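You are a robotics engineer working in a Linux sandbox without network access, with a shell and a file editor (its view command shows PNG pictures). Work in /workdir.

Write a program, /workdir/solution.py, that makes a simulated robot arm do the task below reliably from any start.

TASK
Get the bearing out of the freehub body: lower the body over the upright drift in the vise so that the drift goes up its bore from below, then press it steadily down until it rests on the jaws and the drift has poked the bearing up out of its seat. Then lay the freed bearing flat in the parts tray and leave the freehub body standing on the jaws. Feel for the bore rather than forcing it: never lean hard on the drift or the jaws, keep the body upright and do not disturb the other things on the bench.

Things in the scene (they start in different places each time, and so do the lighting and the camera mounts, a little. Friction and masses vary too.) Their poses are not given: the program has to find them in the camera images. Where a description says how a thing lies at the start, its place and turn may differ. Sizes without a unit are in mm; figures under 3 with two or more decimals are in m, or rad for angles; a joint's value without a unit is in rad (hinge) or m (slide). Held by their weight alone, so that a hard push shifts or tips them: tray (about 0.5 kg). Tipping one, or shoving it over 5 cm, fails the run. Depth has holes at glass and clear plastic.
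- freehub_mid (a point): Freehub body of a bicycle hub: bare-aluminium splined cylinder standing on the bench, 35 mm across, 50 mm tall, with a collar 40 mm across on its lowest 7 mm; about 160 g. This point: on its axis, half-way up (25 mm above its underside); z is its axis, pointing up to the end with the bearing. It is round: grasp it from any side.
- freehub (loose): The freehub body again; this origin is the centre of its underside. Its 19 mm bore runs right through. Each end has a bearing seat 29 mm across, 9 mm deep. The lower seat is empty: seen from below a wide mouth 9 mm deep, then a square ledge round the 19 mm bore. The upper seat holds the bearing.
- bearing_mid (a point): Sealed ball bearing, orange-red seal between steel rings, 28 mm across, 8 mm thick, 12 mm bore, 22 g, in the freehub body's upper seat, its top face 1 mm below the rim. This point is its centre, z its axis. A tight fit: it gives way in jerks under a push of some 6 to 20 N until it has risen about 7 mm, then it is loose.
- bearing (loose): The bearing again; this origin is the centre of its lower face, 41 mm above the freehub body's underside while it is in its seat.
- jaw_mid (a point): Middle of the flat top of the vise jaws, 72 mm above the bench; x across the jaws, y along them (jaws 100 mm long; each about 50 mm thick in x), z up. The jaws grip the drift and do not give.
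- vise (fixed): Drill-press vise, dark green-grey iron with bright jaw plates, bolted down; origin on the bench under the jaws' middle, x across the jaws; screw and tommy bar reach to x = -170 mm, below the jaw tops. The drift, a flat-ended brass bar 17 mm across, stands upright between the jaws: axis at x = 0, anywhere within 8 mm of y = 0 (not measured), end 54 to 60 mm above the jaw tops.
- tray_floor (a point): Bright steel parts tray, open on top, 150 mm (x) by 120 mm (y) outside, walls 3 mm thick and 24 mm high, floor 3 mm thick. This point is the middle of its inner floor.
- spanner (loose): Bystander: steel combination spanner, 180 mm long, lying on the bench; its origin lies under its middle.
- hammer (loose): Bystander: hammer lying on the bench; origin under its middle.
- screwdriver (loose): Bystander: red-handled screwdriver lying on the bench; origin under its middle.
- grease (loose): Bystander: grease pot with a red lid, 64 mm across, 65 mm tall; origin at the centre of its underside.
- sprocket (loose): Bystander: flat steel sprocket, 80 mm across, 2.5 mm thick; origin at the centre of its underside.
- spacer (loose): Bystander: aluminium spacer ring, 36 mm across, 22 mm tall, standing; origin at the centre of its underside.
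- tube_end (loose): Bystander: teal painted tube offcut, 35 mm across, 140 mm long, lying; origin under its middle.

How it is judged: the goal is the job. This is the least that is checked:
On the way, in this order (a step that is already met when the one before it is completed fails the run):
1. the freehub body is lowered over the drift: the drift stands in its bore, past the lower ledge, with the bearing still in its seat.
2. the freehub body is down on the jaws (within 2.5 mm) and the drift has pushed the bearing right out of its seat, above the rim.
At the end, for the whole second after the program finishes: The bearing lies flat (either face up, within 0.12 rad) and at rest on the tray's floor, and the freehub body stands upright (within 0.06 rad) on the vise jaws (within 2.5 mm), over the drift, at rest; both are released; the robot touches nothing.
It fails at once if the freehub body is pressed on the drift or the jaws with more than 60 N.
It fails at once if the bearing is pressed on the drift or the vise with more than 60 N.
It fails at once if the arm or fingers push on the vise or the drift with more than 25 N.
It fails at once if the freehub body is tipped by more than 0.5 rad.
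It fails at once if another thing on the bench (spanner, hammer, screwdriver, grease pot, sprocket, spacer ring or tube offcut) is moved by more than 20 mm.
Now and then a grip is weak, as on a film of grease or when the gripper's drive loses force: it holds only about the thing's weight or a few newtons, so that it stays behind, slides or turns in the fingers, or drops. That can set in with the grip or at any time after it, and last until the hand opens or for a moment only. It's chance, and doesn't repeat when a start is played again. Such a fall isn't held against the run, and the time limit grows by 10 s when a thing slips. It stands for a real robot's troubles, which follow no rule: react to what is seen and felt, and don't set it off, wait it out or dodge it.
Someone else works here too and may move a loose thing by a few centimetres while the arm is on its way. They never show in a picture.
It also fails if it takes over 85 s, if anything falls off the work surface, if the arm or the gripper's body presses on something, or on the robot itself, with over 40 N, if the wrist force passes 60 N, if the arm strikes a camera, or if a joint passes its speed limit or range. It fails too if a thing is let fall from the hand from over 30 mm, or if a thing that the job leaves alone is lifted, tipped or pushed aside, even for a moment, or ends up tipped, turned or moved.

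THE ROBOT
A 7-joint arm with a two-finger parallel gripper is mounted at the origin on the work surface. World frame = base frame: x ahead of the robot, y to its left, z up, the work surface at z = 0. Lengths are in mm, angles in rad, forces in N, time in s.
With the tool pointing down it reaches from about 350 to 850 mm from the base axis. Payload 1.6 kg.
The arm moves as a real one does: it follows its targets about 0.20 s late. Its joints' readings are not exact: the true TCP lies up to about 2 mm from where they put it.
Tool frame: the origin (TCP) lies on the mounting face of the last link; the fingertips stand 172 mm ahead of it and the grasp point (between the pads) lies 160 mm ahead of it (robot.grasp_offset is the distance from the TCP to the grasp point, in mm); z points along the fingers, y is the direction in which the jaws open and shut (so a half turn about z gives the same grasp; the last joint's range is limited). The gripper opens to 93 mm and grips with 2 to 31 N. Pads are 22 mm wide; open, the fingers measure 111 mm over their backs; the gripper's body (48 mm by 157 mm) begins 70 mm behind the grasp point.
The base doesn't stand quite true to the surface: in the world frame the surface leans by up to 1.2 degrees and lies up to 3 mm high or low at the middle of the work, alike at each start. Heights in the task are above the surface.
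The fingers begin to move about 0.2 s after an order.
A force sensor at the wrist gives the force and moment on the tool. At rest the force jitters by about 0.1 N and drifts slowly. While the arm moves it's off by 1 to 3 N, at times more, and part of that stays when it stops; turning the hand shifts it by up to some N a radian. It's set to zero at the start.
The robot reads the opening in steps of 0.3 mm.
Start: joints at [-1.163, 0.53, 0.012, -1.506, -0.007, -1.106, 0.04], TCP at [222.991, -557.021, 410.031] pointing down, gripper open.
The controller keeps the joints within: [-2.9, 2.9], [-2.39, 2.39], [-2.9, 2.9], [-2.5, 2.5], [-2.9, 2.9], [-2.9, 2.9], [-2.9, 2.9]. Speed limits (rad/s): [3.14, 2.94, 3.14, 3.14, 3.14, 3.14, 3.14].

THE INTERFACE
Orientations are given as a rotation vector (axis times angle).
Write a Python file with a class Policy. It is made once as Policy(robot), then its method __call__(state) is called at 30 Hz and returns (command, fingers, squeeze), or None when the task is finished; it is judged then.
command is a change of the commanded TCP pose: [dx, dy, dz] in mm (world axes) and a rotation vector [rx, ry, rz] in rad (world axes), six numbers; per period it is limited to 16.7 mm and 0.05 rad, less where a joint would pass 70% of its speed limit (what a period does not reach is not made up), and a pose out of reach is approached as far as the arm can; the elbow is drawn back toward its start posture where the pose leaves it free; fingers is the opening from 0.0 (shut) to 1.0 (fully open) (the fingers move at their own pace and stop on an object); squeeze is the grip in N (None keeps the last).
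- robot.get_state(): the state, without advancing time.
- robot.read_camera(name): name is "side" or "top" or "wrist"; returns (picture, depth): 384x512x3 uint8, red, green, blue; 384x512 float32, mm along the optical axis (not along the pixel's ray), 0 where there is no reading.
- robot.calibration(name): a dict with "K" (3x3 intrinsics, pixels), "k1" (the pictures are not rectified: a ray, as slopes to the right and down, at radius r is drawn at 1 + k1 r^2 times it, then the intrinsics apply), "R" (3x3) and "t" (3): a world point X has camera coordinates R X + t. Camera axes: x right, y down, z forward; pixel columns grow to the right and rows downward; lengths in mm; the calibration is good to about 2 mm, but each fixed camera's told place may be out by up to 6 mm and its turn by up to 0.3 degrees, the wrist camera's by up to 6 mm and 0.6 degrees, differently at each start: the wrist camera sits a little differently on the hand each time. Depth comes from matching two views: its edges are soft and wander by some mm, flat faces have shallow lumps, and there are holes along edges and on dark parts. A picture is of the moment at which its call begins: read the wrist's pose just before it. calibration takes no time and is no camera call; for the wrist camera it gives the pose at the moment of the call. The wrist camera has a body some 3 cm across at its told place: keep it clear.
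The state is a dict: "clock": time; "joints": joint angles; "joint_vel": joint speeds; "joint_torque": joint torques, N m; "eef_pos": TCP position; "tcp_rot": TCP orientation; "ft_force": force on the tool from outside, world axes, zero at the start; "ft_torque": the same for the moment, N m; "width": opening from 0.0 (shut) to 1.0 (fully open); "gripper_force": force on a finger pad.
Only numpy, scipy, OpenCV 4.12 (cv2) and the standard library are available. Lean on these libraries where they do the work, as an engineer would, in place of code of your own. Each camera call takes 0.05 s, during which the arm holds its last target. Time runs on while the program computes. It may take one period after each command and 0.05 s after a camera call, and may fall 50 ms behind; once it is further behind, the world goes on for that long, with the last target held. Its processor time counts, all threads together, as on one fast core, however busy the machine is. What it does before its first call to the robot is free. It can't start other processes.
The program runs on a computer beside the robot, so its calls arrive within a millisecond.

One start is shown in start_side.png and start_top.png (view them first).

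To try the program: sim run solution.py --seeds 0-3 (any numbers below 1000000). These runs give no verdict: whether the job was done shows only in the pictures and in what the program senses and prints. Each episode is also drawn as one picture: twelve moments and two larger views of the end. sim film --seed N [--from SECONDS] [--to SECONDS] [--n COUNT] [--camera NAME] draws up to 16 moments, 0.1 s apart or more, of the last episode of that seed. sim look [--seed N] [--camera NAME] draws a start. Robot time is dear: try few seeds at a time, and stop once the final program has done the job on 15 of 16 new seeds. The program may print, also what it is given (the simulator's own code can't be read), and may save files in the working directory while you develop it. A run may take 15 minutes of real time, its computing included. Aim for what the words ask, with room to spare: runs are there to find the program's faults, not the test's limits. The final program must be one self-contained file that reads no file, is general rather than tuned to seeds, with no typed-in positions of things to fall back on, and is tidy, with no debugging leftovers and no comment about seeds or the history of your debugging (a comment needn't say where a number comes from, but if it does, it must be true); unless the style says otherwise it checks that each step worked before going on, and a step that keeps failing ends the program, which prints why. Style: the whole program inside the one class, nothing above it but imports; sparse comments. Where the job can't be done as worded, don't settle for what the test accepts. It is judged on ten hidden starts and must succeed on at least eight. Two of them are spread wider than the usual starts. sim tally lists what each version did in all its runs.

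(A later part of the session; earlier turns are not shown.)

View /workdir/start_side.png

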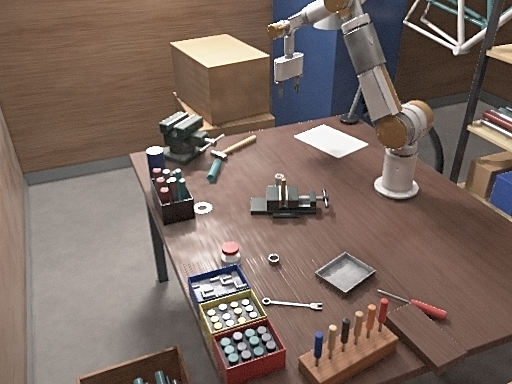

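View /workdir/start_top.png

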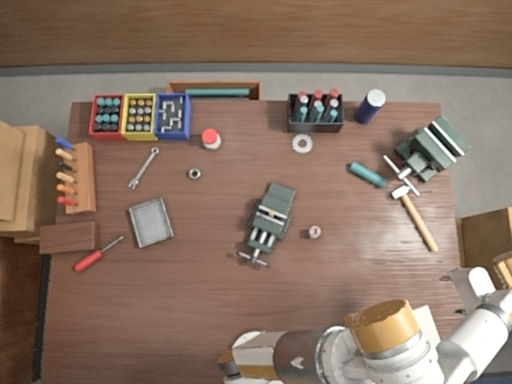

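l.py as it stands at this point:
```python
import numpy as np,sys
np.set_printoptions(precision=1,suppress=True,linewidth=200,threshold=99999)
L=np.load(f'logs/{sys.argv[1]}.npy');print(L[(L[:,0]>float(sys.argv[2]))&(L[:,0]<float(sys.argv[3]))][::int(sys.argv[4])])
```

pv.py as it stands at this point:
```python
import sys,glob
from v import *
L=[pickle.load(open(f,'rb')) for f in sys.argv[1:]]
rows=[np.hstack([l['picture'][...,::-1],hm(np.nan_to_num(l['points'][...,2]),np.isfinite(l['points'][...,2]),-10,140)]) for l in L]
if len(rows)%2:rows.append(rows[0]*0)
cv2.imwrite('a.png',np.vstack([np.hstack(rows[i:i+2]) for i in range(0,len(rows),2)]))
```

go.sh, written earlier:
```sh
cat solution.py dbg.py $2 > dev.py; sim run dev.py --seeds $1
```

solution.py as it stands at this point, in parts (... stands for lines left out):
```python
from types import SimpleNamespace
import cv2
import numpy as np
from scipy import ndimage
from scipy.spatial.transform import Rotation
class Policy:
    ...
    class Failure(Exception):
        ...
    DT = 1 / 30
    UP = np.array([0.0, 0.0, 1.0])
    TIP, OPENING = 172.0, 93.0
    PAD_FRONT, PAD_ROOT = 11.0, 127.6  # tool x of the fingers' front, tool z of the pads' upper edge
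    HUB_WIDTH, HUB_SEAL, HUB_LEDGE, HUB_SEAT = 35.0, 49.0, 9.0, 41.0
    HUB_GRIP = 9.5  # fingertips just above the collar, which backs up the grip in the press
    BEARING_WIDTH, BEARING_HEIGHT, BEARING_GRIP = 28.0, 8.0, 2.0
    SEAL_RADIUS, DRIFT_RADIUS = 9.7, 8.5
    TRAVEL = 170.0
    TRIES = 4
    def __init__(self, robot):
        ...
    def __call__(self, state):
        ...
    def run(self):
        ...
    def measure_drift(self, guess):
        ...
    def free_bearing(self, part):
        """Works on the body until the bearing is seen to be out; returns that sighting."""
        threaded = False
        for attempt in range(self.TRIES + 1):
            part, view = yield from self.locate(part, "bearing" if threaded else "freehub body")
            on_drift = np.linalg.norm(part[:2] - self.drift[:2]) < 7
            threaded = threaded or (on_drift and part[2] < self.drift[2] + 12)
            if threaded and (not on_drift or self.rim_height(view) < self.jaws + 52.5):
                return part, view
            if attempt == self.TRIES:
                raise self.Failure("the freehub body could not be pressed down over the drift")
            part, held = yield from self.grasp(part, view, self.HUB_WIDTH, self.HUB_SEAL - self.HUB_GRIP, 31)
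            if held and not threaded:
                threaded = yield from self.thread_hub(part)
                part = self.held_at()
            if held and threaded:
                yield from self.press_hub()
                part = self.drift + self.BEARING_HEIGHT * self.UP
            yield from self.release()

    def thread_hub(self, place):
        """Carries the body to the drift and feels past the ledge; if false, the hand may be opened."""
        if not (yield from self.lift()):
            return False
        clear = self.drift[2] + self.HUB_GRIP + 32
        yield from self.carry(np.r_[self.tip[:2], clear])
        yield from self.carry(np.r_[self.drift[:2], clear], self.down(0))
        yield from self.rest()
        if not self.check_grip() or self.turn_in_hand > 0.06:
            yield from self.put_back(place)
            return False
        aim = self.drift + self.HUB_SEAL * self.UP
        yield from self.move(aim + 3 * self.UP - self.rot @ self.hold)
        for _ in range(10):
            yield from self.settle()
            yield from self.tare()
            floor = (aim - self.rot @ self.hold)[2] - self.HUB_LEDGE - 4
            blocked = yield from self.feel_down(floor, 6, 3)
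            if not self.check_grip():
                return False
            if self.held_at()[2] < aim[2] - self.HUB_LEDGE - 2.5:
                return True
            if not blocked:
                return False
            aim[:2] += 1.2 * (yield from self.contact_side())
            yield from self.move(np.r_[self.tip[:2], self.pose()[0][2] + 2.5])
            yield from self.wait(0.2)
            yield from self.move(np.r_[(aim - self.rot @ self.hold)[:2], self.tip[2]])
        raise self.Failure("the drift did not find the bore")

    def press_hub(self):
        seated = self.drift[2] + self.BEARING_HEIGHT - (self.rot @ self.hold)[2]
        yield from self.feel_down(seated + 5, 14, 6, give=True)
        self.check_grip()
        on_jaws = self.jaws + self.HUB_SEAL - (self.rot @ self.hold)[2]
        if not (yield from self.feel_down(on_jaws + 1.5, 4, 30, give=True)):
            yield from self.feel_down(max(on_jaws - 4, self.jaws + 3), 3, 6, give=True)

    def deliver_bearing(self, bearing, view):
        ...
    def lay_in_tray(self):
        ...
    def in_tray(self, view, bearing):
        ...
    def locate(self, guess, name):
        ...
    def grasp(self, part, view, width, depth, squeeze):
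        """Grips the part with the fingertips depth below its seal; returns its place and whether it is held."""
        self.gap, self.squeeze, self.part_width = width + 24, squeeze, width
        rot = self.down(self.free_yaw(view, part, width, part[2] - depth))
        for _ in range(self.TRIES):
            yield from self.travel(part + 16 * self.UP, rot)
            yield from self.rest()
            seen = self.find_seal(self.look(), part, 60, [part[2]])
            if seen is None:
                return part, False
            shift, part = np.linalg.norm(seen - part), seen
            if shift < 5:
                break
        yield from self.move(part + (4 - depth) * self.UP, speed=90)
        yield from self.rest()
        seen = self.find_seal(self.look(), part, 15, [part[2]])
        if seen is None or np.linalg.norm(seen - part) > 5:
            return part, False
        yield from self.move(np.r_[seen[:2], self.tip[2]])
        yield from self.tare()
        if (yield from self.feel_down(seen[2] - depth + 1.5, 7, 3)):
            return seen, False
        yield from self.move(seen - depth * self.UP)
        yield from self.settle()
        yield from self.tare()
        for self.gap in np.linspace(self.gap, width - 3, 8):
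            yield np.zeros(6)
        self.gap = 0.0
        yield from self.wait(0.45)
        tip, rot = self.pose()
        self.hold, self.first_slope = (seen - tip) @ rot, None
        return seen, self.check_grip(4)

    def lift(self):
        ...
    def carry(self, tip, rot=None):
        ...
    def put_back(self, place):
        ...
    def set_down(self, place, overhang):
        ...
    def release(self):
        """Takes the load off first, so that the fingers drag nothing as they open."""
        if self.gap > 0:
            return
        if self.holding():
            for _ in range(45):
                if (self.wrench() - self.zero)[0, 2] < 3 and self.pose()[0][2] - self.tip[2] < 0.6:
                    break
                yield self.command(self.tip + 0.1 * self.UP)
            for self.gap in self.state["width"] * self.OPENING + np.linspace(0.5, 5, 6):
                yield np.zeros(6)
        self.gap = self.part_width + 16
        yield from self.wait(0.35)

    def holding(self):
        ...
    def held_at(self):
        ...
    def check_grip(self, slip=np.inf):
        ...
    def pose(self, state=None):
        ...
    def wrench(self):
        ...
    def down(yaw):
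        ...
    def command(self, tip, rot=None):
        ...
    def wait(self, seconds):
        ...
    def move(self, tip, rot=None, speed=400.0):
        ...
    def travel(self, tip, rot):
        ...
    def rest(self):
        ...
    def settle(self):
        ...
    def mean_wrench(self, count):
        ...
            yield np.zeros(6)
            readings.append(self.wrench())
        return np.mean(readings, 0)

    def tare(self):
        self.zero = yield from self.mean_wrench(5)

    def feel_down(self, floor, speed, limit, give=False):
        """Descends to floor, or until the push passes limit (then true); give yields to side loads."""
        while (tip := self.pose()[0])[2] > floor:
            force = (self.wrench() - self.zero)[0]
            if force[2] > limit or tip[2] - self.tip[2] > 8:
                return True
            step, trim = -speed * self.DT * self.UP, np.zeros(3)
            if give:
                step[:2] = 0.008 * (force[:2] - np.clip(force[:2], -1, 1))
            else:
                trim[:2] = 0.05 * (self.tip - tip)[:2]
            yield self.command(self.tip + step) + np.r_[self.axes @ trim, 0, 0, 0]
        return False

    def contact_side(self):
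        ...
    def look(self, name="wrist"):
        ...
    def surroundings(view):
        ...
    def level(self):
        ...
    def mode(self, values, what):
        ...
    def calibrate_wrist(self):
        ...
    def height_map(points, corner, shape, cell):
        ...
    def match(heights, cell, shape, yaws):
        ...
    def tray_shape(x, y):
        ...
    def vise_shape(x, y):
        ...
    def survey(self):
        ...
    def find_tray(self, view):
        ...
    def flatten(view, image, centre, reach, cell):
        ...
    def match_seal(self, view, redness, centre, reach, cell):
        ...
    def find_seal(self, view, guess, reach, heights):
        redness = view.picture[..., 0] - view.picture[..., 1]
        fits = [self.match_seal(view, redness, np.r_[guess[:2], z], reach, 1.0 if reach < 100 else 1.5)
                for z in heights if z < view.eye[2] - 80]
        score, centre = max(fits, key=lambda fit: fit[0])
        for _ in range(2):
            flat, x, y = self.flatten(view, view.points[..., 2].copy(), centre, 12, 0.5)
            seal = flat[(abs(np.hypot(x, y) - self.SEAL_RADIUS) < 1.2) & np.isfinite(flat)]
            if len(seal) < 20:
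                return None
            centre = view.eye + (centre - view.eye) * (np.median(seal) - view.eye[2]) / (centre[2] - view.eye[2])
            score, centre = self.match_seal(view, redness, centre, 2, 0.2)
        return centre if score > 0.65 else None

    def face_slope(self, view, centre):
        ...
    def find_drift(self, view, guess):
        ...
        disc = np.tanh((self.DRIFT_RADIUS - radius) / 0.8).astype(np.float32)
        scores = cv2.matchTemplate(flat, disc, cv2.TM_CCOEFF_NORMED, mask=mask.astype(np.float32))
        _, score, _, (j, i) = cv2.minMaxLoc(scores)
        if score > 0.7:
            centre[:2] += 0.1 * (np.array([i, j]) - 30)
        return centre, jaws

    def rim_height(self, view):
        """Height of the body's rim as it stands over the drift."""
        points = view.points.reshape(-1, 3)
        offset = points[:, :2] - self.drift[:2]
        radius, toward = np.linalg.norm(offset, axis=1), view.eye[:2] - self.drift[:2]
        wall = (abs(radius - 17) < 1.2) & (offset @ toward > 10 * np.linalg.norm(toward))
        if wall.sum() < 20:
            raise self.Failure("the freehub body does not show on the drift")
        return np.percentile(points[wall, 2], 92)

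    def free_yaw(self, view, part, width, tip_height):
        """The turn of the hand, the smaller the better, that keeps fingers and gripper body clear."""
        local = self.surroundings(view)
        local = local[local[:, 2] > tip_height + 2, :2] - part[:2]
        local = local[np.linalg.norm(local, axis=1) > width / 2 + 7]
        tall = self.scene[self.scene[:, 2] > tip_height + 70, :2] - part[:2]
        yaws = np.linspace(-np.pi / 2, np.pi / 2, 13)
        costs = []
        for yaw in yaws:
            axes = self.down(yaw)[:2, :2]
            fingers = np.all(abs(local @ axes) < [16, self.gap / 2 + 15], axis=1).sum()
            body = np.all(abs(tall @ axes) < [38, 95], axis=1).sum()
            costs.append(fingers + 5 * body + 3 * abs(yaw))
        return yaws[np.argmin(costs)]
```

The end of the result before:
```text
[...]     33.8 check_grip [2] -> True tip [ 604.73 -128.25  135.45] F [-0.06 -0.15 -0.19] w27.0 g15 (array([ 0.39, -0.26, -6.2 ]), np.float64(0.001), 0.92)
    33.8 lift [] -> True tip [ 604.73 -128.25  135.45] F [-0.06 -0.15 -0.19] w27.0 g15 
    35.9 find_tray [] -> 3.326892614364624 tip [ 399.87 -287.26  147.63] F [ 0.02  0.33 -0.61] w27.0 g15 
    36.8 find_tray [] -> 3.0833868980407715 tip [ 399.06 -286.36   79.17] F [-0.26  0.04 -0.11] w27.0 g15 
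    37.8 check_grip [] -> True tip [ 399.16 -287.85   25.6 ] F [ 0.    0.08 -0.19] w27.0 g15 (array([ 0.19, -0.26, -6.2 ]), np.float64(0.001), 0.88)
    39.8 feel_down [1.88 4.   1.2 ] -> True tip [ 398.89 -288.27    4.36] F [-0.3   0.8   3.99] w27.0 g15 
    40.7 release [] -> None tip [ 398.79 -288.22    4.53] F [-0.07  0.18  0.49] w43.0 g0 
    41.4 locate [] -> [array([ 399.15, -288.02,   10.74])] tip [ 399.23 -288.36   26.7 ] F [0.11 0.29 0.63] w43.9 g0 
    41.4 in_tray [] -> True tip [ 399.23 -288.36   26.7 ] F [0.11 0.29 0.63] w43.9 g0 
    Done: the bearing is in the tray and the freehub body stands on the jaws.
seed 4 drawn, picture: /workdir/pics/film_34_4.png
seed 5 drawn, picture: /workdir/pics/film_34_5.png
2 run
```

```bash
cd /workdir; python3 l.py 618_60_355 18.8 22 2; python3 pv.py logs/618_60_355_022.0.pkl logs/618_60_355_032.0.pkl logs/618_60_355_040.7.pkl logs/606_-135_194_029.7.pkl
```

View /workdir/a.png

```text
[[  18.8  614.8   62.1  140.3  614.8   62.1  141.6    1.2   -0.5   -2.1  -10.5  -43.3   21.4   35.3   31. ]
 [  18.9  614.8   62.1  139.9  614.9   62.1  141.2    0.9   -0.7   -2.1  -29.5  -41.8    8.    35.3   31. ]
 [  19.   614.8   62.1  139.5  614.8   62.1  140.8    1.3   -0.5   -2.1   -8.4  -45.6    8.7   35.3   31. ]
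 [  19.   614.8   62.1  139.1  614.9   62.1  140.4    1.2   -0.6   -1.9  -19.6  -32.6   17.6   35.3   31. ]
 [  19.1  614.8   62.1  138.9  614.9   62.1  140.1    0.6   -0.4    1.9   26.5   47.3    8.1   35.3   31. ]
 [  19.2  614.8   62.1  138.9  615.2   62.1  140.     0.1   -0.5    2.9   14.9  107.4   12.5   35.3   31. ]
 [  19.3  614.8   62.1  138.9  615.3   62.   139.9   -0.2   -0.4    4.2   11.5  159.3   14.8   35.3   31. ]
 [  19.4  614.8   62.1  138.9  615.3   62.   139.9   -0.1   -0.3    5.     0.6  122.6   12.3   35.3   31. ]
 [  19.4  614.8   62.1  138.9  615.4   62.   139.8   -0.2   -0.4    5.    -7.3  109.2   18.6   35.3   31. ]
 [  19.5  614.8   62.1  138.9  615.5   62.   139.7    0.1   -0.5    5.7    4.4   91.6   13.6   35.3   31. ]
 [  19.6  614.8   62.1  138.9  615.5   62.   139.6    0.1   -0.3    5.4  -10.5   72.6    5.    35.3   31. ]
 [  19.6  614.8   62.1  138.9  615.6   62.1  139.4    2.7   -0.7   -2.6  -75.3 -319.    10.5   35.3   31. ]
 [  19.7  614.8   62.1  139.3  615.6   62.1  138.7    3.2   -1.1   -1.4 -103.  -366.1   15.    35.3   31. ]
 [  19.8  614.8   62.1  140.9  615.    62.1  138.2    2.1   -0.8   -2.1 -100.9 -229.    11.8   35.3   31. ]
 [  19.8  614.8   62.1  141.2  614.6   62.   138.     2.1   -0.8   -2.3 -101.8 -258.5   14.6   35.3   31. ]
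 [  19.9  614.8   62.1  141.2  614.1   61.9  138.1    2.    -0.9   -2.   -74.  -181.9    4.8   35.3   31. ]
 [  19.9  614.8   62.1  141.2  613.6   62.   138.5    1.    -0.2   -3.1   -0.1  -71.1   17.6   34.4   31. ]
 [  20.   615.1   62.1  141.2  613.5   62.1  139.2    1.3   -0.4   -2.5   -6.1  -36.7   10.9   34.4   31. ]
 [  20.1  616.    62.1  141.2  613.7   62.2  139.9    1.2   -0.4   -2.3  -12.7  -44.5   14.1   34.4   31. ]
 [  20.1  616.    62.1  141.2  614.2   62.3  140.5    1.1   -0.3   -2.2   -7.1  -21.6   12.6   34.4   31. ]
 [  20.2  616.    62.1  141.2  614.9   62.3  141.     1.4   -0.3   -2.1  -16.9  -37.9   16.5   34.4   31. ]
 [  20.3  616.    62.1  141.2  615.5   62.5  141.4    1.3   -0.5   -2.    -8.6  -52.8   10.7   34.4   31. ]
 [  20.4  616.    62.1  141.2  615.7   62.4  141.6    0.8   -0.6   -2.3  -29.9   16.6   12.5   34.4   31. ]
 [  20.4  616.    62.1  141.2  615.7   62.4  141.6    0.7   -0.5   -2.3  -33.3   17.8   17.7   34.4   31. ]
 [  20.5  616.    62.1  141.2  615.7   62.5  141.4    0.9   -0.7   -2.   -27.9   35.2   -2.5   34.4   31. ]
 [  20.6  616.    62.1  141.2  615.7   62.4  141.3    0.6   -0.8   -2.   -37.2   65.8   12.6   34.4   31. ]
 [  20.6  616.    62.1  141.2  615.7   62.5  141.1    0.6   -0.8   -2.2  -61.2   97.6    8.3   34.4   31. ]
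 [  20.7  616.    62.1  141.2  615.8   62.5  141.     0.1   -0.9   -2.   -59.1  136.5   15.5   34.4   31. ]
 [  20.8  616.    62.1  141.2  615.8   62.4  141.     0.1   -0.5   -2.1  -28.6  179.5   14.5   34.4   31. ]
 [  20.8  616.    62.1  141.2  615.9   62.3  141.     0.    -0.4   -2.3    4.1  181.4   15.6   34.4   31. ]
 [  20.9  616.    62.1  141.2  616.    62.4  141.     0.1   -0.2   -2.4   28.7  159.5   10.3   34.4   31. ]
 [  20.9  616.    62.1  141.2  616.1   62.2  141.1   -0.1    0.    -2.3   27.8  164.8    6.7   34.4   31. ]
 [  21.   616.    62.1  141.2  616.1   62.   141.1    0.2   -0.2   -2.4   22.8  161.8    7.6   34.4   31. ]
 [  21.1  616.    62.1  140.8  616.2   61.8  141.1   -0.1   -0.1   -2.3   38.2  169.    13.8   34.4   31. ]
 [  21.1  616.    62.1  140.4  616.2   61.8  141.2   -0.2   -0.3   -1.9   33.1  170.4   13.5   34.4   31. ]
 [  21.2  616.    62.1  140.   616.2   61.7  141.2    0.    -0.3   -2.    20.3  153.8    8.9   34.4   31. ]
 [  21.3  616.    62.1  139.6  616.5   61.6  141.    -0.    -0.1   -2.1  -12.1  148.5   10.9   34.4   31. ]
 [  21.4  616.    62.1  139.2  616.6   61.6  140.8    0.1   -0.4   -2.    -7.2  167.7   17.3   34.4   31. ]
 [  21.4  616.    62.1  138.8  616.8   61.5  140.5    0.    -0.3   -2.1  -14.2  154.9   16.    34.4   31. ]
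 [  21.5  616.    62.1  138.4  617.    61.6  140.2    0.    -0.1   -1.9   -2.7  153.5   -1.5   34.4   31. ]
 [  21.6  616.    62.1  138.   617.    61.6  139.8    0.3   -0.2   -2.   -10.7  108.5    5.1   34.4   31. ]
 [  21.6  616.    62.1  137.6  617.    61.5  139.3    0.7   -0.3   -2.2  -10.9   22.4   16.4   34.4   31. ]
 [  21.7  616.    62.1  137.2  616.8   61.4  138.8    1.    -0.1   -1.9   -1.   -42.4   14.1   34.4   31. ]
 [  21.8  616.    62.1  136.8  616.7   61.3  138.4    0.9   -0.2   -2.     0.4  -34.4    5.7   34.4   31. ]
 [  21.8  616.    62.1  136.4  616.4   61.3  138.     1.1   -0.3   -2.   -20.3  -43.4    9.8   34.4   31. ]
 [  21.9  616.    62.1  136.   616.2   61.2  137.5    0.9   -0.5   -2.   -14.4  -41.9   24.9   34.4   31. ]
 [  21.9  616.    62.1  135.6  616.1   61.4  137.1    0.9   -0.4   -1.9   -9.9  -35.1    1.6   34.4   31. ]]
```

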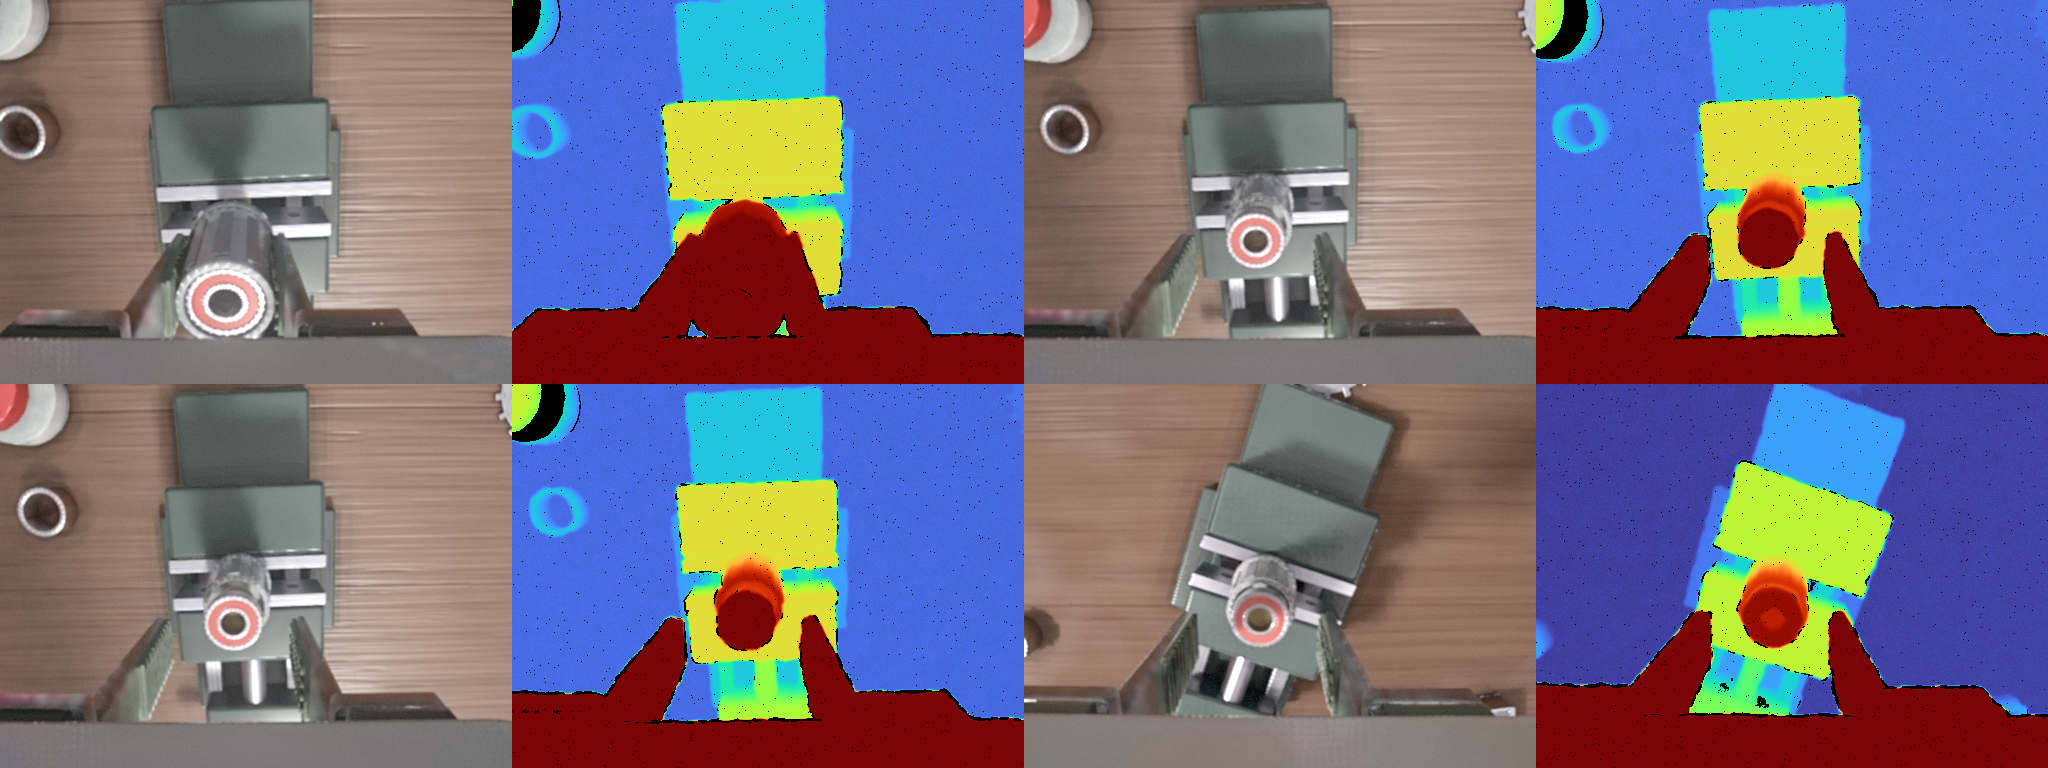

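```bash
cd /workdir; python3 - <<'E'
s=open('solution.py').read()
a=s.index('    def rim_height(');b=s.index('    def free_yaw')
s=s[:a]+'''    def rim_height(self, view, bearing):
        """Height of the body's rim where it shows beside the bearing, on the camera's side."""
        points = self.surroundings(view)
        offset, toward = points[:, :2] - bearing[:2], view.eye[:2] - bearing[:2]
        rim = (abs(np.linalg.norm(offset, axis=1) - 16.5) < 1.5) & (offset @ toward > 0)
        rim &= points[:, 2] > self.jaws + 44
        if rim.sum() < 8:
            raise self.Failure("the freehub body does not show on the drift")
        return np.median(points[rim, 2])

'''+s[b:]
s=s.replace("self.rim_height(view) <","self.rim_height(view, part) <")
a=s.index('        yield from self.move(aim + 3 * self.UP');b=s.index('    def press_hub')
s=s[:a]+'''        yield from self.move(aim + 3 * self.UP - self.rot @ self.hold)
        yield from self.settle()
        yield from self.tare()
        for _ in range(12):
            ledge = (aim - self.rot @ self.hold)[2] - self.HUB_LEDGE
            blocked = (yield from self.feel_down(ledge + 3, 8, 3)) or (yield from self.feel_down(ledge - 4, 3.5, 2))
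            if not self.check_grip():
                return False
            if self.held_at()[2] < aim[2] - self.HUB_LEDGE - 2.5:
                return True
            if not blocked:
                return False
            side = yield from self.contact_side()
            if side is not None:
                yield from self.move(np.r_[self.tip[:2], self.pose()[0][2] + 1.5])
                yield from self.move(self.tip + np.r_[1.2 * side, 0])
                yield from self.wait(0.3)
        raise self.Failure("the drift did not find the bore")

'''+s[b:]
s=s.replace(", give=True","")
a=s.index('    def feel_down(');b=s.index('    # Sight')
s=s[:a]+'''    def feel_down(self, floor, speed, limit):
        """Descends, yielding to side loads, to floor or until the push passes limit (then true)."""
        while (tip := self.pose()[0])[2] > floor:
            force = (self.wrench() - self.zero)[0]
            if force[2] > limit or tip[2] - self.tip[2] > 8:
                return True
            side = force[:2] - np.clip(force[:2], -1.2, 1.2)
            trim = np.zeros(3) if side.any() or force[2] > 2 else 0.05 * (self.tip - tip) * [1, 1, 0]
            step = np.r_[0.01 * side, -speed * self.DT]
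            yield self.command(self.tip + step) + np.r_[self.axes @ trim, 0, 0, 0]
        return False

    def contact_side(self):
        """The direction from the body's axis to where the drift bears on the ledge, if it still does."""
        yield from self.wait(0.15)
        force, moment = (yield from self.mean_wrench(7)) - self.zero
        if min(force[2], (self.wrench() - self.zero)[0, 2]) < 1.5:
            return None
        lever = self.TIP + self.pose()[0][2] - self.drift[2]
        contact = np.array([-moment[1] - lever * force[0], moment[0] - lever * force[1]]) / force[2]
        side = contact - (self.rot @ self.hold)[:2]
        return side / np.linalg.norm(side)

'''+s[b:]
open('solution.py','w').write(s)
E
cat > t.py <<'E'
import pickle,glob,numpy as np,time
from types import SimpleNamespace as N
from solution import Policy
p=Policy(None)
def ld(f):
    v=N(**pickle.load(open(f,'rb')));v.picture=v.picture.astype(np.float32);return v
for f,j in(('618_60_355_032.0',80.2),('618_60_355_040.7',80.2),('606_-135_194_029.7',71.3)):
    v=ld(f'logs/{f}.pkl');p.jaws=j;b=p.find_seal(v,v.tip,20,[v.tip[2]-16]);print(f,b[2]-j,p.rim_height(v,b)-j)
# hub with bearing seated, as if hanging
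for f in sorted(glob.glob('logs/*_008.*'))[:1]+sorted(glob.glob('logs/*_007.*')):
    v=ld(f);b=p.find_seal(v,v.tip,20,[v.tip[2]-16])
    if b is not None:p.jaws=b[2]-62;print(f,p.rim_height(v,b)-p.jaws)
o=Policy.match_seal
def ms(s,*a):
    r=o(s,*a);s.sc=r[0];return r
Policy.match_seal=ms
for f in sorted(glob.glob('logs/*.pkl')):
    v=ld(f);t=time.process_time();b=p.find_seal(v,v.tip,170,[10,49,80,130]);print(f[5:],v.tip.round(),None if b is None else b.round(),round(p.sc,2),round(time.process_time()-t,3))
E
python3 t.py
```

```text
618_60_355_032.0 67.70034484863281 48.833817
618_60_355_040.7 67.78300170898437 49.173767
606_-135_194_029.7 64.29902954101563 49.02076
logs/606_-135_194_007.3.pkl 60.52473449707031
606_-135_194_003.0.pkl [ 606. -136.  171.] None 0.21 0.053
606_-135_194_003.9.pkl [ 605. -129.  111.] None 0.24 0.065
606_-135_194_006.2.pkl [513. 193. 170.] [512. 193.  48.] 0.96 0.053
606_-135_194_007.3.pkl [513. 193.  66.] [512. 193.  48.] 0.94 0.059
606_-135_194_008.7.pkl [512. 193.  13.] [512. 193.  48.] 0.94 0.048
606_-135_194_011.0.pkl [512. 193.   8.] [512. 193.  48.] 0.95 0.055
606_-135_194_011.6.pkl [512. 193.  14.] [512. 193.  54.] 0.94 0.04
606_-135_194_014.6.pkl [ 603. -130.  169.] None 0.2 0.057
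606_-135_194_017.8.pkl [ 604. -131.  128.] None 0.28 0.056
606_-135_194_020.8.pkl [ 604. -130.  124.] None 0.29 0.069
606_-135_194_022.6.pkl [ 604. -130.  101.] [ 604. -129.  141.] 0.92 0.056
606_-135_194_029.7.pkl [ 604. -129.  151.] [ 605. -129.  136.] 0.96 0.068
606_-135_194_030.2.pkl [ 604. -129.  152.] [ 605. -129.  136.] 0.96 0.062
606_-135_194_030.9.pkl [ 604. -129.  134.] [ 605. -129.  136.] 0.95 0.071
606_-135_194_033.3.pkl [ 604. -129.  129.] [ 605. -128.  136.] 0.92 0.062
606_-135_194_033.8.pkl [ 605. -128.  135.] [ 605. -128.  142.] 0.92 0.07
606_-135_194_035.9.pkl [ 400. -287.  148.] [ 400. -287.  154.] 0.88 0.061
606_-135_194_036.8.pkl [ 399. -286.   79.] [ 399. -286.   85.] 0.89 0.073
606_-135_194_037.8.pkl [ 399. -288.   26.] [ 399. -288.   32.] 0.88 0.051
606_-135_194_041.4.pkl [ 399. -288.   27.] [ 399. -288.   11.] 0.93 0.059
618_60_355_003.6.pkl [618.  59. 171.] None -0.05 0.061
618_60_355_004.5.pkl [617.  62. 123.] None -0.07 0.065
618_60_355_006.9.pkl [416. 354. 170.] [416. 351.  57.] 0.97 0.059
618_60_355_008.3.pkl [417. 351.  74.] [417. 351.  56.] 0.98 0.076
618_60_355_009.6.pkl [417. 351.  22.] [417. 351.  56.] 0.96 0.05
618_60_355_012.1.pkl [417. 351.  17.] [417. 351.  56.] 0.95 0.059
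618_60_355_012.6.pkl [417. 351.  23.] [417. 351.  62.] 0.95 0.046
618_60_355_015.8.pkl [614.  63. 182.] None 0.25 0.068
618_60_355_019.1.pkl [615.  62. 140.] None 0.33 0.059
618_60_355_022.0.pkl [616.  62. 137.] [614.  62. 173.] 0.94 0.064
618_60_355_023.6.pkl [616.  62. 117.] [614.  62. 153.] 0.93 0.061
618_60_355_032.0.pkl [616.  62. 163.] [617.  63. 148.] 0.97 0.067
618_60_355_032.5.pkl [617.  63. 164.] [616.  63. 148.] 0.97 0.06
618_60_355_033.8.pkl [616.  63. 113.] [617.  63. 148.] 0.96 0.072
618_60_355_036.1.pkl [617.  63. 108.] [617.  63. 148.] 0.95 0.055
618_60_355_040.7.pkl [616.  63. 163.] [617.  63. 148.] 0.97 0.071
618_60_355_041.1.pkl [616.  63. 164.] [617.  63. 148.] 0.97 0.056
618_60_355_042.4.pkl [617.  63. 113.] [617.  63. 148.] 0.96 0.067
618_60_355_044.5.pkl [617.  63. 108.] [617.  63. 148.] 0.95 0.06
618_60_355_048.8.pkl [615.  63. 163.] [617.  63. 148.] 0.97 0.067
618_60_355_049.2.pkl [616.  63. 164.] [617.  63. 148.] 0.97 0.056
618_60_355_050.5.pkl [617.  63. 113.] [617.  63. 148.] 0.96 0.072
618_60_355_052.6.pkl [617.  63. 108.] [617.  63. 148.] 0.95 0.056
618_60_355_056.9.pkl [615.  63. 163.] [617.  63. 148.] 0.97 0.069
```

```bash
cd /workdir; sed -i 's/score > 0.65 else None/score > 0.6 else None/' solution.py; cat > injc.py <<'E'
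_call=Policy.__call__
def call(s,st):
    r=_call(s,st)
    if r is None or not hasattr(s,'part_width'):return r
    c,f,q=r;tip=s.pose()[0];held=s.gap==0 and s.holding();d=np.linalg.norm(tip[:2]-s.drift[:2])
    if not hasattr(s,'done'):s.done={}
    for name,(cond,dur,eff) in FAULTS.items():
        if name not in s.done and held and cond(s,tip,d):s.done[name]=st['clock'];print('%.1f INJECT'%st['clock'],name,tip)
        if name in s.done and st['clock']-s.done[name]<dur and s.gap==0:
            if eff=='open':f=(s.part_width+1.5)/93
            else:q=2
    return c,f,q
Policy.__call__=call
hub=lambda s:s.part_width>30
E
(cat inj1.py injc.py; echo "FAULTS={'bearing':(lambda s,t,d:not hub(s) and d>100,.3,'open')}") > iA.py
(cat injc.py; echo "FAULTS={'press':(lambda s,t,d:hub(s) and d<5 and t[2]<s.drift[2]-20,9,'weak'),'bearing':(lambda s,t,d:not hub(s) and d>4,.3,'open')}") > iB.py
(cat injc.py; echo "FAULTS={'lift':(lambda s,t,d:hub(s) and t[2]>40,.4,'open')}") > iC.py
(cat injc.py; echo "FAULTS={'carry':(lambda s,t,d:hub(s) and t[2]>150 and d<260,.4,'open')}") > iD.py
rm logs/*; for x in "4 iA.py" "6 iB.py" "7 iC.py" "9 iD.py"; do bash go.sh $x | grep -vE "find_|release"|cut -c1-200; done
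```

```text
seed 4: ran (54.98 s, 0.07 s of it while the program computed)
  peaks (forces smoothed over 0.04 s; joint_speed as a share of its limit): {'wrist_N': 8.35, 'joint_speed': 0.22}
  printed:
    TAG 618_60_355 (array([618.,  60.]), array([415.47, 355.49,  49.  ]), array([ 567., -363.])) [-1.44  0.3  -3.27]
    OFFSET [-2.79 -1.57  0.  ]
    6.9 locate [] -> [array([416.38, 350.6 ,  56.82])] tip [416.18 354.06 170.1 ] F [ 1.41 -0.61  0.03] w93.1 g0 
    10.1 feel_down [18.11  7.    3.  ] -> False tip [416.96 350.6   18.05] F [ 0.12 -0.03 -0.31] w59.0 g0 
    11.6 check_grip [4] -> True tip [416.91 350.68  16.64] F [-0.13  0.08 -0.13] w35.0 g31 (array([ -0.09,   0.03, -39.38]), np.float64(0.0), 0.95)
    11.6 grasp [35.  39.5 31. ] -> [array([416.87, 350.64,  56.11]), np.True_] tip [416.91 350.68  16.64] F [-0.13  0.08 -0.13] w35.0 g31 
    12.2 check_grip [2] -> True tip [416.94 350.72  22.6 ] F [ 0.24  0.17 -2.57] w35.0 g31 (array([ -0.07,  -0.17, -39.41]), np.float64(0.002), 0.95)
    12.2 lift [] -> True tip [416.94 350.72  22.6 ] F [ 0.24  0.17 -2.57] w35.0 g31 
    15.3 check_grip [] -> True tip [614.75  61.26 181.89] F [ 0.28  0.08 -2.75] w35.0 g31 (array([ -0.08,   0.03, -39.4 ]), np.float64(0.003), 0.97)
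    17.5 feel_down [143.8   8.    3. ] -> False tip [615.34  60.36 143.62] F [0.02 0.27 0.05] w35.0 g31 
    18.3 feel_down [136.8   3.5   2. ] -> True tip [615.38  60.34 140.26] F [-0.45  0.17  2.39] w35.0 g31 
    18.3 check_grip [] -> True tip [615.38  60.34 140.26] F [-0.45  0.17  2.39] w35.0 g31 (array([ -0.07,  -0.17, -39.42]), np.float64(0.002), 0.97)
    18.7 contact_side [] -> [-0.19  0.98] tip [615.71  60.36 140.06] F [-0.81  0.04  6.68] w35.0 g31 
    19.2 feel_down [143.78   8.     3.  ] -> False tip [614.61  60.78 140.43] F [ 0.1  -0.   -0.05] w35.0 g31 
    19.9 feel_down [136.78   3.5    2.  ] -> True tip [615.4   61.85 140.16] F [-0.47  0.34  3.69] w35.0 g31 
    19.9 check_grip [] -> True tip [615.4   61.85 140.16] F [-0.47  0.34  3.69] w35.0 g31 (array([ -0.07,   0.03, -39.41]), np.float64(0.003), 0.96)
    20.4 contact_side [] -> None tip [615.98  62.23 139.04] F [ 1.49 -0.25  0.49] w35.0 g31 
    20.4 feel_down [143.79   8.     3.  ] -> False tip [615.98  62.23 139.04] F [ 1.49 -0.25  0.49] w35.0 g31 
    21.3 feel_down [136.79   3.5    2.  ] -> False tip [615.92  61.75 136.72] F [3.17 0.84 0.89] w35.0 g31 
    21.3 check_grip [] -> True tip [615.92  61.75 136.72] F [3.17 0.84 0.89] w35.0 g31 (array([ -0.07,  -0.17, -39.41]), np.float64(0.005), 0.96)
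    23.1 feel_down [113.79  14.     6.  ] -> False tip [616.26  61.71 113.6 ] F [1.03 0.15 0.4 ] w35.0 g31 
    23.1 check_grip [] -> True tip [616.26  61.71 113.6 ] F [1.03 0.15 0.4 ] w35.0 g31 (array([ -0.06,  -0.17, -39.43]), np.float64(0.001), 0.96)
    28.3 feel_down [91.24  4.   30.  ] -> False tip [617.11  61.53  91.14] F [ 0.16 -0.06  0.45] w35.0 g31 
    29.0 feel_down [85.74  3.    6.  ] -> True tip [617.28  61.56  89.5 ] F [-1.24  0.15  6.61] w35.0 g31 
    31.4 locate [] -> [array([615.16,  62.16, 147.92])] tip [616.83  61.66 163.29] F [ 0.13 -0.13  2.43] w51.0 g0 
    31.4 rim_height [] -> 129.4398 tip [616.83  61.66 163.29] F [ 0.13 -0.13  2.43] w51.0 g0 
    33.4 feel_down [143.34   7.     3.  ] -> False tip [615.35  62.21 143.14] F [-0.01 -0.11  0.06] w51.9 g0 
    34.6 check_grip [4] -> True tip [615.3   62.25 141.89] F [-0.   -0.08  0.18] w27.0 g15 (array([ 0.02, -0.11, -5.92]), np.float64(0.0), 0.97)
    34.6 grasp [28.  6. 15.] -> [array([615.33,  62.16, 147.84]), np.True_] tip [615.3   62.25 141.89] F [-0.   -0.08  0.18] w27.0 g15 
    35.2 check_grip [2] -> True tip [615.19  61.88 147.71] F [-0.03 -0.15 -0.16] w27.0 g15 (array([ 0.02, -0.11, -5.92]), np.float64(0.006), 0.97)
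    35.2 lift [] -> True tip [615.19  61.88 147.71] F [-0.03 -0.15 -0.16] w27.0 g15 
    36.4 INJECT bearing [603.63 -44.07 160.48]
    38.3  seal None 0.08
    39.0 locate [] -> [array([ 588.47, -150.19,   16.94])] tip [ 578.76 -252.44  169.97] F [-0.17  0.07 -0.16] w43.9 g0 
    39.0 in_tray [] -> False tip [ 578.76 -252.44  169.97] F [-0.17  0.07 -0.16] w43.9 g0 
    42.5 feel_down [11.37  7.    3.  ] -> False tip [ 590.42 -150.35   11.15] F [0.   0.1  0.01] w51.9 g0 
    43.8 check_grip [4] -> True tip [ 590.14 -150.29    9.82] F [ 0.09 -0.1   0.32] w27.0 g15 (array([ 0.11, -0.16, -6.05]), np.float64(0.0), 0.96)
    43.8 grasp [28.  6. 15.] -> [array([ 590.25, -150.32,   15.87]), np.True_] tip [ 590.14 -150.29    9.82] F [ 0.09 -0.1   0.32] w27.0 g15 
    44.4 check_grip [2] -> True tip [ 589.85 -150.26   15.67] F [-0.16  0.26 -0.55] w27.0 g15 (array([ 0.09, -0.17, -6.01]), np.float64(0.002), 0.97)
    44.4 lift [] -> True tip [ 589.85 -150.26   15.67] F [-0.16  0.26 -0.55] w27.0 g15 
    48.7 check_grip [] -> True tip [ 566.87 -361.04   34.25] F [-0.09 -0.01 -0.53] w27.0 g15 (array([ 0.28, -0.17, -5.99]), np.float64(0.009), 0.97)
    50.9 feel_down [10.87  4.    1.2 ] -> True tip [ 566.58 -361.25   13.01] F [-0.29  0.39  2.64] w27.0 g15 
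    52.8 locate [] -> [array([ 566.33, -360.89,   19.15])] tip [ 566.85 -361.21   35.29] F [-0.14 -0.26  0.31] w43.9 g0 
    52.8 in_tray [] -> True tip [ 566.85 -361.21   35.29] F [-0.14 -0.26  0.31] w43.9 g0 
    Done: the bearing is in the tray and the freehub body stands on the jaws.
seed 4 drawn, picture: /workdir/pics/film_35_4.png
1 run
seed 6: ran (47.93 s, 0.07 s of it while the program computed)
  peaks (forces smoothed over 0.04 s; joint_speed as a share of its limit): {'wrist_N': 6.6, 'joint_speed': 0.21}
  printed:
    TAG 474_-75_-207 (array([474., -75.]), array([ 483.48, -207.42,   49.  ]), array([408., 237.])) [ 0.04 -1.46  5.47]
    5.7 locate [] -> [array([ 482.35, -205.86,   46.97])] tip [ 483.4 -207.   170.4] F [-1.58 -0.24  0.16] w93.1 g0 
    9.0 feel_down [8.33 7.   3.  ] -> False tip [ 483.11 -206.5     8.28] F [0.22 0.18 0.05] w59.0 g0 
    10.5 check_grip [4] -> True tip [ 483.07 -206.42    6.78] F [ 0.14 -0.07  0.06] w34.4 g31 (array([ -0.08,  -0.  , -39.49]), np.float64(0.0), 0.94)
    10.5 grasp [35.  39.5 31. ] -> [array([ 483.03, -206.42,   46.33]), np.True_] tip [ 483.07 -206.42    6.78] F [ 0.14 -0.07  0.06] w34.4 g31 
    11.1 check_grip [2] -> True tip [ 483.1  -206.41   12.76] F [-0.11  0.04 -2.31] w34.4 g31 (array([ -0.08,  -0.01, -39.48]), np.float64(0.004), 0.94)
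    11.1 lift [] -> True tip [ 483.1  -206.41   12.76] F [-0.11  0.04 -2.31] w34.4 g31 
    13.2 check_grip [] -> True tip [472.36 -67.87 168.88] F [ 0.05 -0.02 -2.43] w34.4 g31 (array([ -0.06,  -0.  , -39.51]), np.float64(0.002), 0.95)
    15.5 feel_down [131.12   8.     3.  ] -> False tip [472.35 -66.82 130.88] F [-0.1   0.23  0.03] w34.4 g31 
    17.2 feel_down [124.12   3.5    2.  ] -> False tip [472.36 -66.82 124.11] F [0.03 0.35 0.03] w34.4 g31 
    17.2 check_grip [] -> True tip [472.36 -66.82 124.11] F [0.03 0.35 0.03] w34.4 g31 (array([ -0.06,  -0.  , -39.52]), np.float64(0.001), 0.94)
    18.6 INJECT press [472.42 -66.67 107.37]
    19.1 feel_down [101.11  14.     6.  ] -> False tip [472.85 -67.09 100.87] F [-0.5   0.79  6.14] w34.7 g2 
    19.1 check_grip [] -> True tip [472.85 -67.09 100.87] F [-0.5   0.79  6.14] w34.7 g2 (array([ -0.21,  -0.18, -34.51]), np.float64(0.007), 0.93)
    22.4 feel_down [85.67  4.   30.  ] -> False tip [472.77 -66.99  85.65] F [-1.7   0.35  0.79] w34.7 g2 
    24.1 feel_down [80.17  3.    6.  ] -> False tip [472.37 -66.84  80.14] F [0.06 0.11 0.3 ] w34.7 g2 
    25.6 locate [] -> [array([471.49, -66.84, 135.59])] tip [471.84 -66.83 150.72] F [0.24 0.24 2.39] w51.0 g0 
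    25.6 rim_height [] -> 118.9077 tip [471.84 -66.83 150.72] F [0.24 0.24 2.39] w51.0 g0 
    27.6 feel_down [131.03   7.     3.  ] -> False tip [471.58 -66.84 130.98] F [0.12 0.14 0.03] w51.9 g0 
    28.8 check_grip [4] -> True tip [471.55 -66.78 129.49] F [-0.12  0.01  0.32] w27.0 g15 (array([ 0.08, -0.15, -5.95]), np.float64(0.0), 0.95)
    28.8 grasp [28.  6. 15.] -> [array([471.67, -66.84, 135.53]), np.True_] tip [471.55 -66.78 129.49] F [-0.12  0.01  0.32] w27.0 g15 
    29.4 check_grip [2] -> True tip [471.46 -66.84 135.31] F [ 0.   -0.02 -0.42] w27.0 g15 (array([ 0.09, -0.15, -5.97]), np.float64(0.004), 0.95)
    29.4 lift [] -> True tip [471.46 -66.84 135.31] F [ 0.   -0.02 -0.42] w27.0 g15 
    30.0 INJECT bearing [471.54 -61.33 147.98]
    31.9  seal None 0.02
    32.4 locate [] -> [array([563.19, 211.63,   6.04])] tip [436.99  98.7  169.97] F [-0.11 -0.05 -0.08] w43.9 g0 
    32.4 in_tray [] -> False tip [436.99  98.7  169.97] F [-0.11 -0.05 -0.08] w43.9 g0 
    36.1 feel_down [1.33 7.   3.  ] -> False tip [565.3  210.33   1.12] F [-0.12  0.09  0.14] w51.9 g0 
    37.3 check_grip [4] -> True tip [564.95 210.21  -0.18] F [-0.23 -0.07  0.3 ] w27.0 g15 (array([ 0.36, -0.03, -6.02]), np.float64(0.0), 0.96)
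    37.3 grasp [28.  6. 15.] -> [array([565.1 , 210.24,   5.83]), np.True_] tip [564.95 210.21  -0.18] F [-0.23 -0.07  0.3 ] w27.0 g15 
    37.9 check_grip [2] -> True tip [564.52 210.03   5.57] F [ 0.14 -0.24 -0.48] w27.0 g15 (array([ 0.34, -0.23, -5.99]), np.float64(0.006), 0.96)
    37.9 lift [] -> True tip [564.52 210.03   5.57] F [ 0.14 -0.24 -0.48] w27.0 g15 
    42.0 check_grip [] -> True tip [403.84 237.18  24.18] F [-0.07  0.   -0.12] w27.0 g15 (array([ 0.36, -0.23, -6.02]), np.float64(0.01), 0.96)
    44.1 feel_down [0.58 4.   1.2 ] -> True tip [403.67 236.82   3.  ] F [-0.56  0.    4.97] w27.0 g15 
    45.7 locate [] -> [array([403.73, 237.04,   9.26])] tip [403.85 237.11  25.1 ] F [-0.13  0.11  0.41] w43.9 g0 
    45.7 in_tray [] -> True tip [403.85 237.11  25.1 ] F [-0.13  0.11  0.41] w43.9 g0 
    Done: the bearing is in the tray and the freehub body stands on the jaws.
seed 6 drawn, picture: /workdir/pics/film_36_6.png
1 run
seed 7: ran (29.75 s, 0.08 s of it while the program computed)
  peaks (forces smoothed over 0.04 s; joint_speed as a share of its limit): {'wrist_N': 3.26, 'joint_speed': 0.3}
  printed:
    TAG 519_24_403 (array([519.,  24.]), array([382.05, 403.01,  49.  ]), array([ 456., -270.])) [0.32 2.23 1.86]
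    6.9 locate [] -> [array([380.89, 401.83,  46.12])] tip [382.77 401.55 170.48] F [-0.85  0.38 -0.07] w93.1 g0 
    10.2 feel_down [8.58 7.   3.  ] -> False tip [381.95 402.45   8.38] F [-0.12 -0.05 -0.13] w59.0 g0 
    11.7 check_grip [4] -> True tip [381.92 402.65   7.09] F [ 0.09 -0.16 -0.05] w34.7 g31 (array([  0.16,   0.05, -39.42]), np.float64(0.0), 0.97)
    11.7 grasp [35.  39.5 31. ] -> [array([381.92, 402.59,  46.58]), np.True_] tip [381.92 402.65   7.09] F [ 0.09 -0.16 -0.05] w34.7 g31 
    12.3 check_grip [2] -> True tip [381.98 402.66  13.04] F [ 0.24 -0.21 -2.66] w34.7 g31 (array([ -0.03,   0.05, -39.43]), np.float64(0.002), 0.97)
    12.3 lift [] -> True tip [381.98 402.66  13.04] F [ 0.24 -0.21 -2.66] w34.7 g31 
    12.8 INJECT lift [381.43 402.07  42.29]
    13.8  seal None 0.27
    13.8 check_grip [] -> False tip [384.9  394.66 164.78] F [-0.05 -0.08 -0.23] w0.3 g0 (array([ -0.03,   0.05, -39.43]), np.float64(0.002), 0.27)
    14.1  seal None 0.27
    14.1 check_grip [] -> False tip [384.76 394.51 165.15] F [-0.05 -0.27 -0.05] w0.3 g0 (array([ -0.03,   0.05, -39.43]), np.float64(0.002), 0.27)
    15.3  seal None 0.07
    16.5  seal None 0.27
    18.5  seal None 0.25
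    20.1  seal None 0.18
    23.9  seal None 0.28
    25.4  seal None 0.25
    26.9  seal None 0.20
    28.4  seal None 0.22
    Stopped: the freehub body is not to be seen face up anywhere near where it was.
seed 7 drawn, picture: /workdir/pics/film_37_7.png
1 run
seed 9: ran (51.13 s, 0.07 s of it while the program computed)
  peaks (forces smoothed over 0.04 s; joint_speed as a share of its limit): {'wrist_N': 8.98, 'joint_speed': 0.21}; upsets: ['tray was moved 22 mm at 42.2 s']
  printed:
    TAG 573_-24_-340 (array([573., -24.]), array([ 554.38, -340.25,   49.  ]), array([369., 303.])) [ 0.   -1.99  2.53]
    6.4 locate [] -> [array([ 549.93, -339.31,   47.76])] tip [ 555.05 -338.66  170.67] F [-0.31  0.93 -0.21] w93.1 g0 
    9.7 feel_down [9.17 7.   3.  ] -> False tip [ 548.9  -339.17    9.14] F [0.28 0.02 0.32] w59.0 g0 
    10.9 check_grip [4] -> True tip [ 548.61 -338.96    7.65] F [-0.06 -0.17 -1.24] w35.3 g31 (array([  0.44,  -0.29, -39.51]), np.float64(0.0), 0.95)
    10.9 grasp [35.  39.5 31. ] -> [array([ 548.84, -339.08,   47.17]), np.True_] tip [ 548.61 -338.96    7.65] F [-0.06 -0.17 -1.24] w35.3 g31 
    11.5 check_grip [2] -> True tip [ 548.95 -339.14   13.88] F [-0.07 -0.38 -1.8 ] w35.3 g31 (array([  0.45,  -0.29, -39.52]), np.float64(0.003), 0.95)
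    11.5 lift [] -> True tip [ 548.95 -339.14   13.88] F [-0.07 -0.38 -1.8 ] w35.3 g31 
    13.1 INJECT carry [ 552.01 -283.66  167.41]
    14.1  seal None 0.18
    14.1 check_grip [] -> False tip [563.91 -61.88 168.21] F [-0.02  0.06 -0.24] w0.3 g0 (array([  0.45,  -0.29, -39.52]), np.float64(0.003), 0.18)
    14.5  seal None 0.16
    14.5 check_grip [] -> False tip [563.64 -61.17 167.48] F [ 0.09 -0.26 -0.23] w0.3 g0 (array([  0.45,  -0.29, -39.52]), np.float64(0.003), 0.16)
    15.7 locate [] -> [array([ 559.32, -170.84,   47.39])] tip [563.84 -60.35 169.92] F [ 0.17  0.09 -0.21] w51.0 g0 
    19.8 feel_down [8.72 7.   3.  ] -> False tip [ 557.57 -170.61    8.59] F [ 0.09 -0.11  0.25] w59.0 g0 
    21.0 check_grip [4] -> True tip [ 557.36 -170.62    7.26] F [-0.15  0.04  0.  ] w35.3 g31 (array([  0.2 ,  -0.22, -39.37]), np.float64(0.0), 0.95)
    21.0 grasp [35.  39.5 31. ] -> [array([ 557.61, -170.81,   46.72]), np.True_] tip [ 557.36 -170.62    7.26] F [-0.15  0.04  0.  ] w35.3 g31 
    21.6 check_grip [2] -> True tip [ 557.76 -170.73   13.37] F [ 0.1   0.16 -1.96] w35.3 g31 (array([  0.2 ,  -0.22, -39.38]), np.float64(0.003), 0.95)
    21.6 lift [] -> True tip [ 557.76 -170.73   13.37] F [ 0.1   0.16 -1.96] w35.3 g31 
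    23.8 check_grip [] -> True tip [565.71 -25.28 167.23] F [ 0.05 -0.12 -1.91] w35.3 g31 (array([  0.23,  -0.22, -39.43]), np.float64(0.007), 0.92)
    26.0 feel_down [129.37   8.     3.  ] -> False tip [565.49 -24.71 129.28] F [-0.12  0.14  0.08] w35.3 g31 
    27.8 feel_down [122.37   3.5    2.  ] -> False tip [565.52 -24.7  122.29] F [ 0.1   0.3  -0.03] w35.3 g31 
    27.8 check_grip [] -> True tip [565.52 -24.7  122.29] F [ 0.1   0.3  -0.03] w35.3 g31 (array([  0.24,  -0.22, -39.44]), np.float64(0.002), 0.92)
    29.6 feel_down [99.36 14.    6.  ] -> False tip [565.54 -24.7   99.  ] F [-0.11 -0.08  0.22] w35.3 g31 
    29.6 check_grip [] -> True tip [565.54 -24.7   99.  ] F [-0.11 -0.08  0.22] w35.3 g31 (array([  0.24,  -0.22, -39.43]), np.float64(0.006), 0.91)
    33.8 feel_down [80.83  4.   30.  ] -> False tip [565.33 -24.67  80.76] F [-0.04 -0.18  0.42] w35.3 g31 
    34.5 feel_down [75.33  3.    6.  ] -> True tip [565.46 -24.75  78.99] F [-1.23  0.44  6.47] w35.3 g31 
    36.7 locate [] -> [array([565.85, -25.08, 133.57])] tip [565.01 -24.93 149.14] F [-0.2   0.19  1.4 ] w51.0 g0 
    36.7 rim_height [] -> 118.956825 tip [565.01 -24.93 149.14] F [-0.2   0.19  1.4 ] w51.0 g0 
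    38.7 feel_down [129.08   7.     3.  ] -> False tip [565.81 -25.07 128.85] F [-0.17  0.01  0.08] w51.9 g0 
    39.9 check_grip [4] -> True tip [565.74 -25.   127.66] F [-0.02  0.01  0.28] w27.0 g15 (array([-0.13, -0.13, -5.82]), np.float64(0.0), 0.88)
    39.9 grasp [28.  6. 15.] -> [array([565.86, -25.08, 133.58]), np.True_] tip [565.74 -25.   127.66] F [-0.02  0.01  0.28] w27.0 g15 
    40.5 check_grip [2] -> True tip [565.72 -25.06 133.6 ] F [-0.23 -0.04 -0.07] w27.0 g15 (array([-0.14, -0.13, -5.81]), np.float64(0.004), 0.88)
    40.5 lift [] -> True tip [565.72 -25.06 133.6 ] F [-0.23 -0.04 -0.07] w27.0 g15 
    45.1  seal [344.73 287.19  28.91] 0.80
    45.1 check_grip [] -> True tip [344.84 287.26  23.05] F [-0.09 -0.21 -0.11] w27.0 g15 (array([-0.11,  0.07, -5.86]), np.float64(0.008), 0.8)
    47.3 feel_down [-0.55  4.    1.2 ] -> True tip [345.13 287.12   1.71] F [-0.42  0.29  3.76] w27.0 g15 
    48.9 locate [] -> [array([345.07, 287.04,   7.71])] tip [345.24 287.4   23.8 ] F [-0.1  -0.01 -0.25] w43.9 g0 
    48.9 in_tray [] -> True tip [345.24 287.4   23.8 ] F [-0.1  -0.01 -0.25] w43.9 g0 
    Done: the bearing is in the tray and the freehub body stands on the jaws.
seed 9 drawn, picture: /workdir/pics/film_38_9.png
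1 run
```

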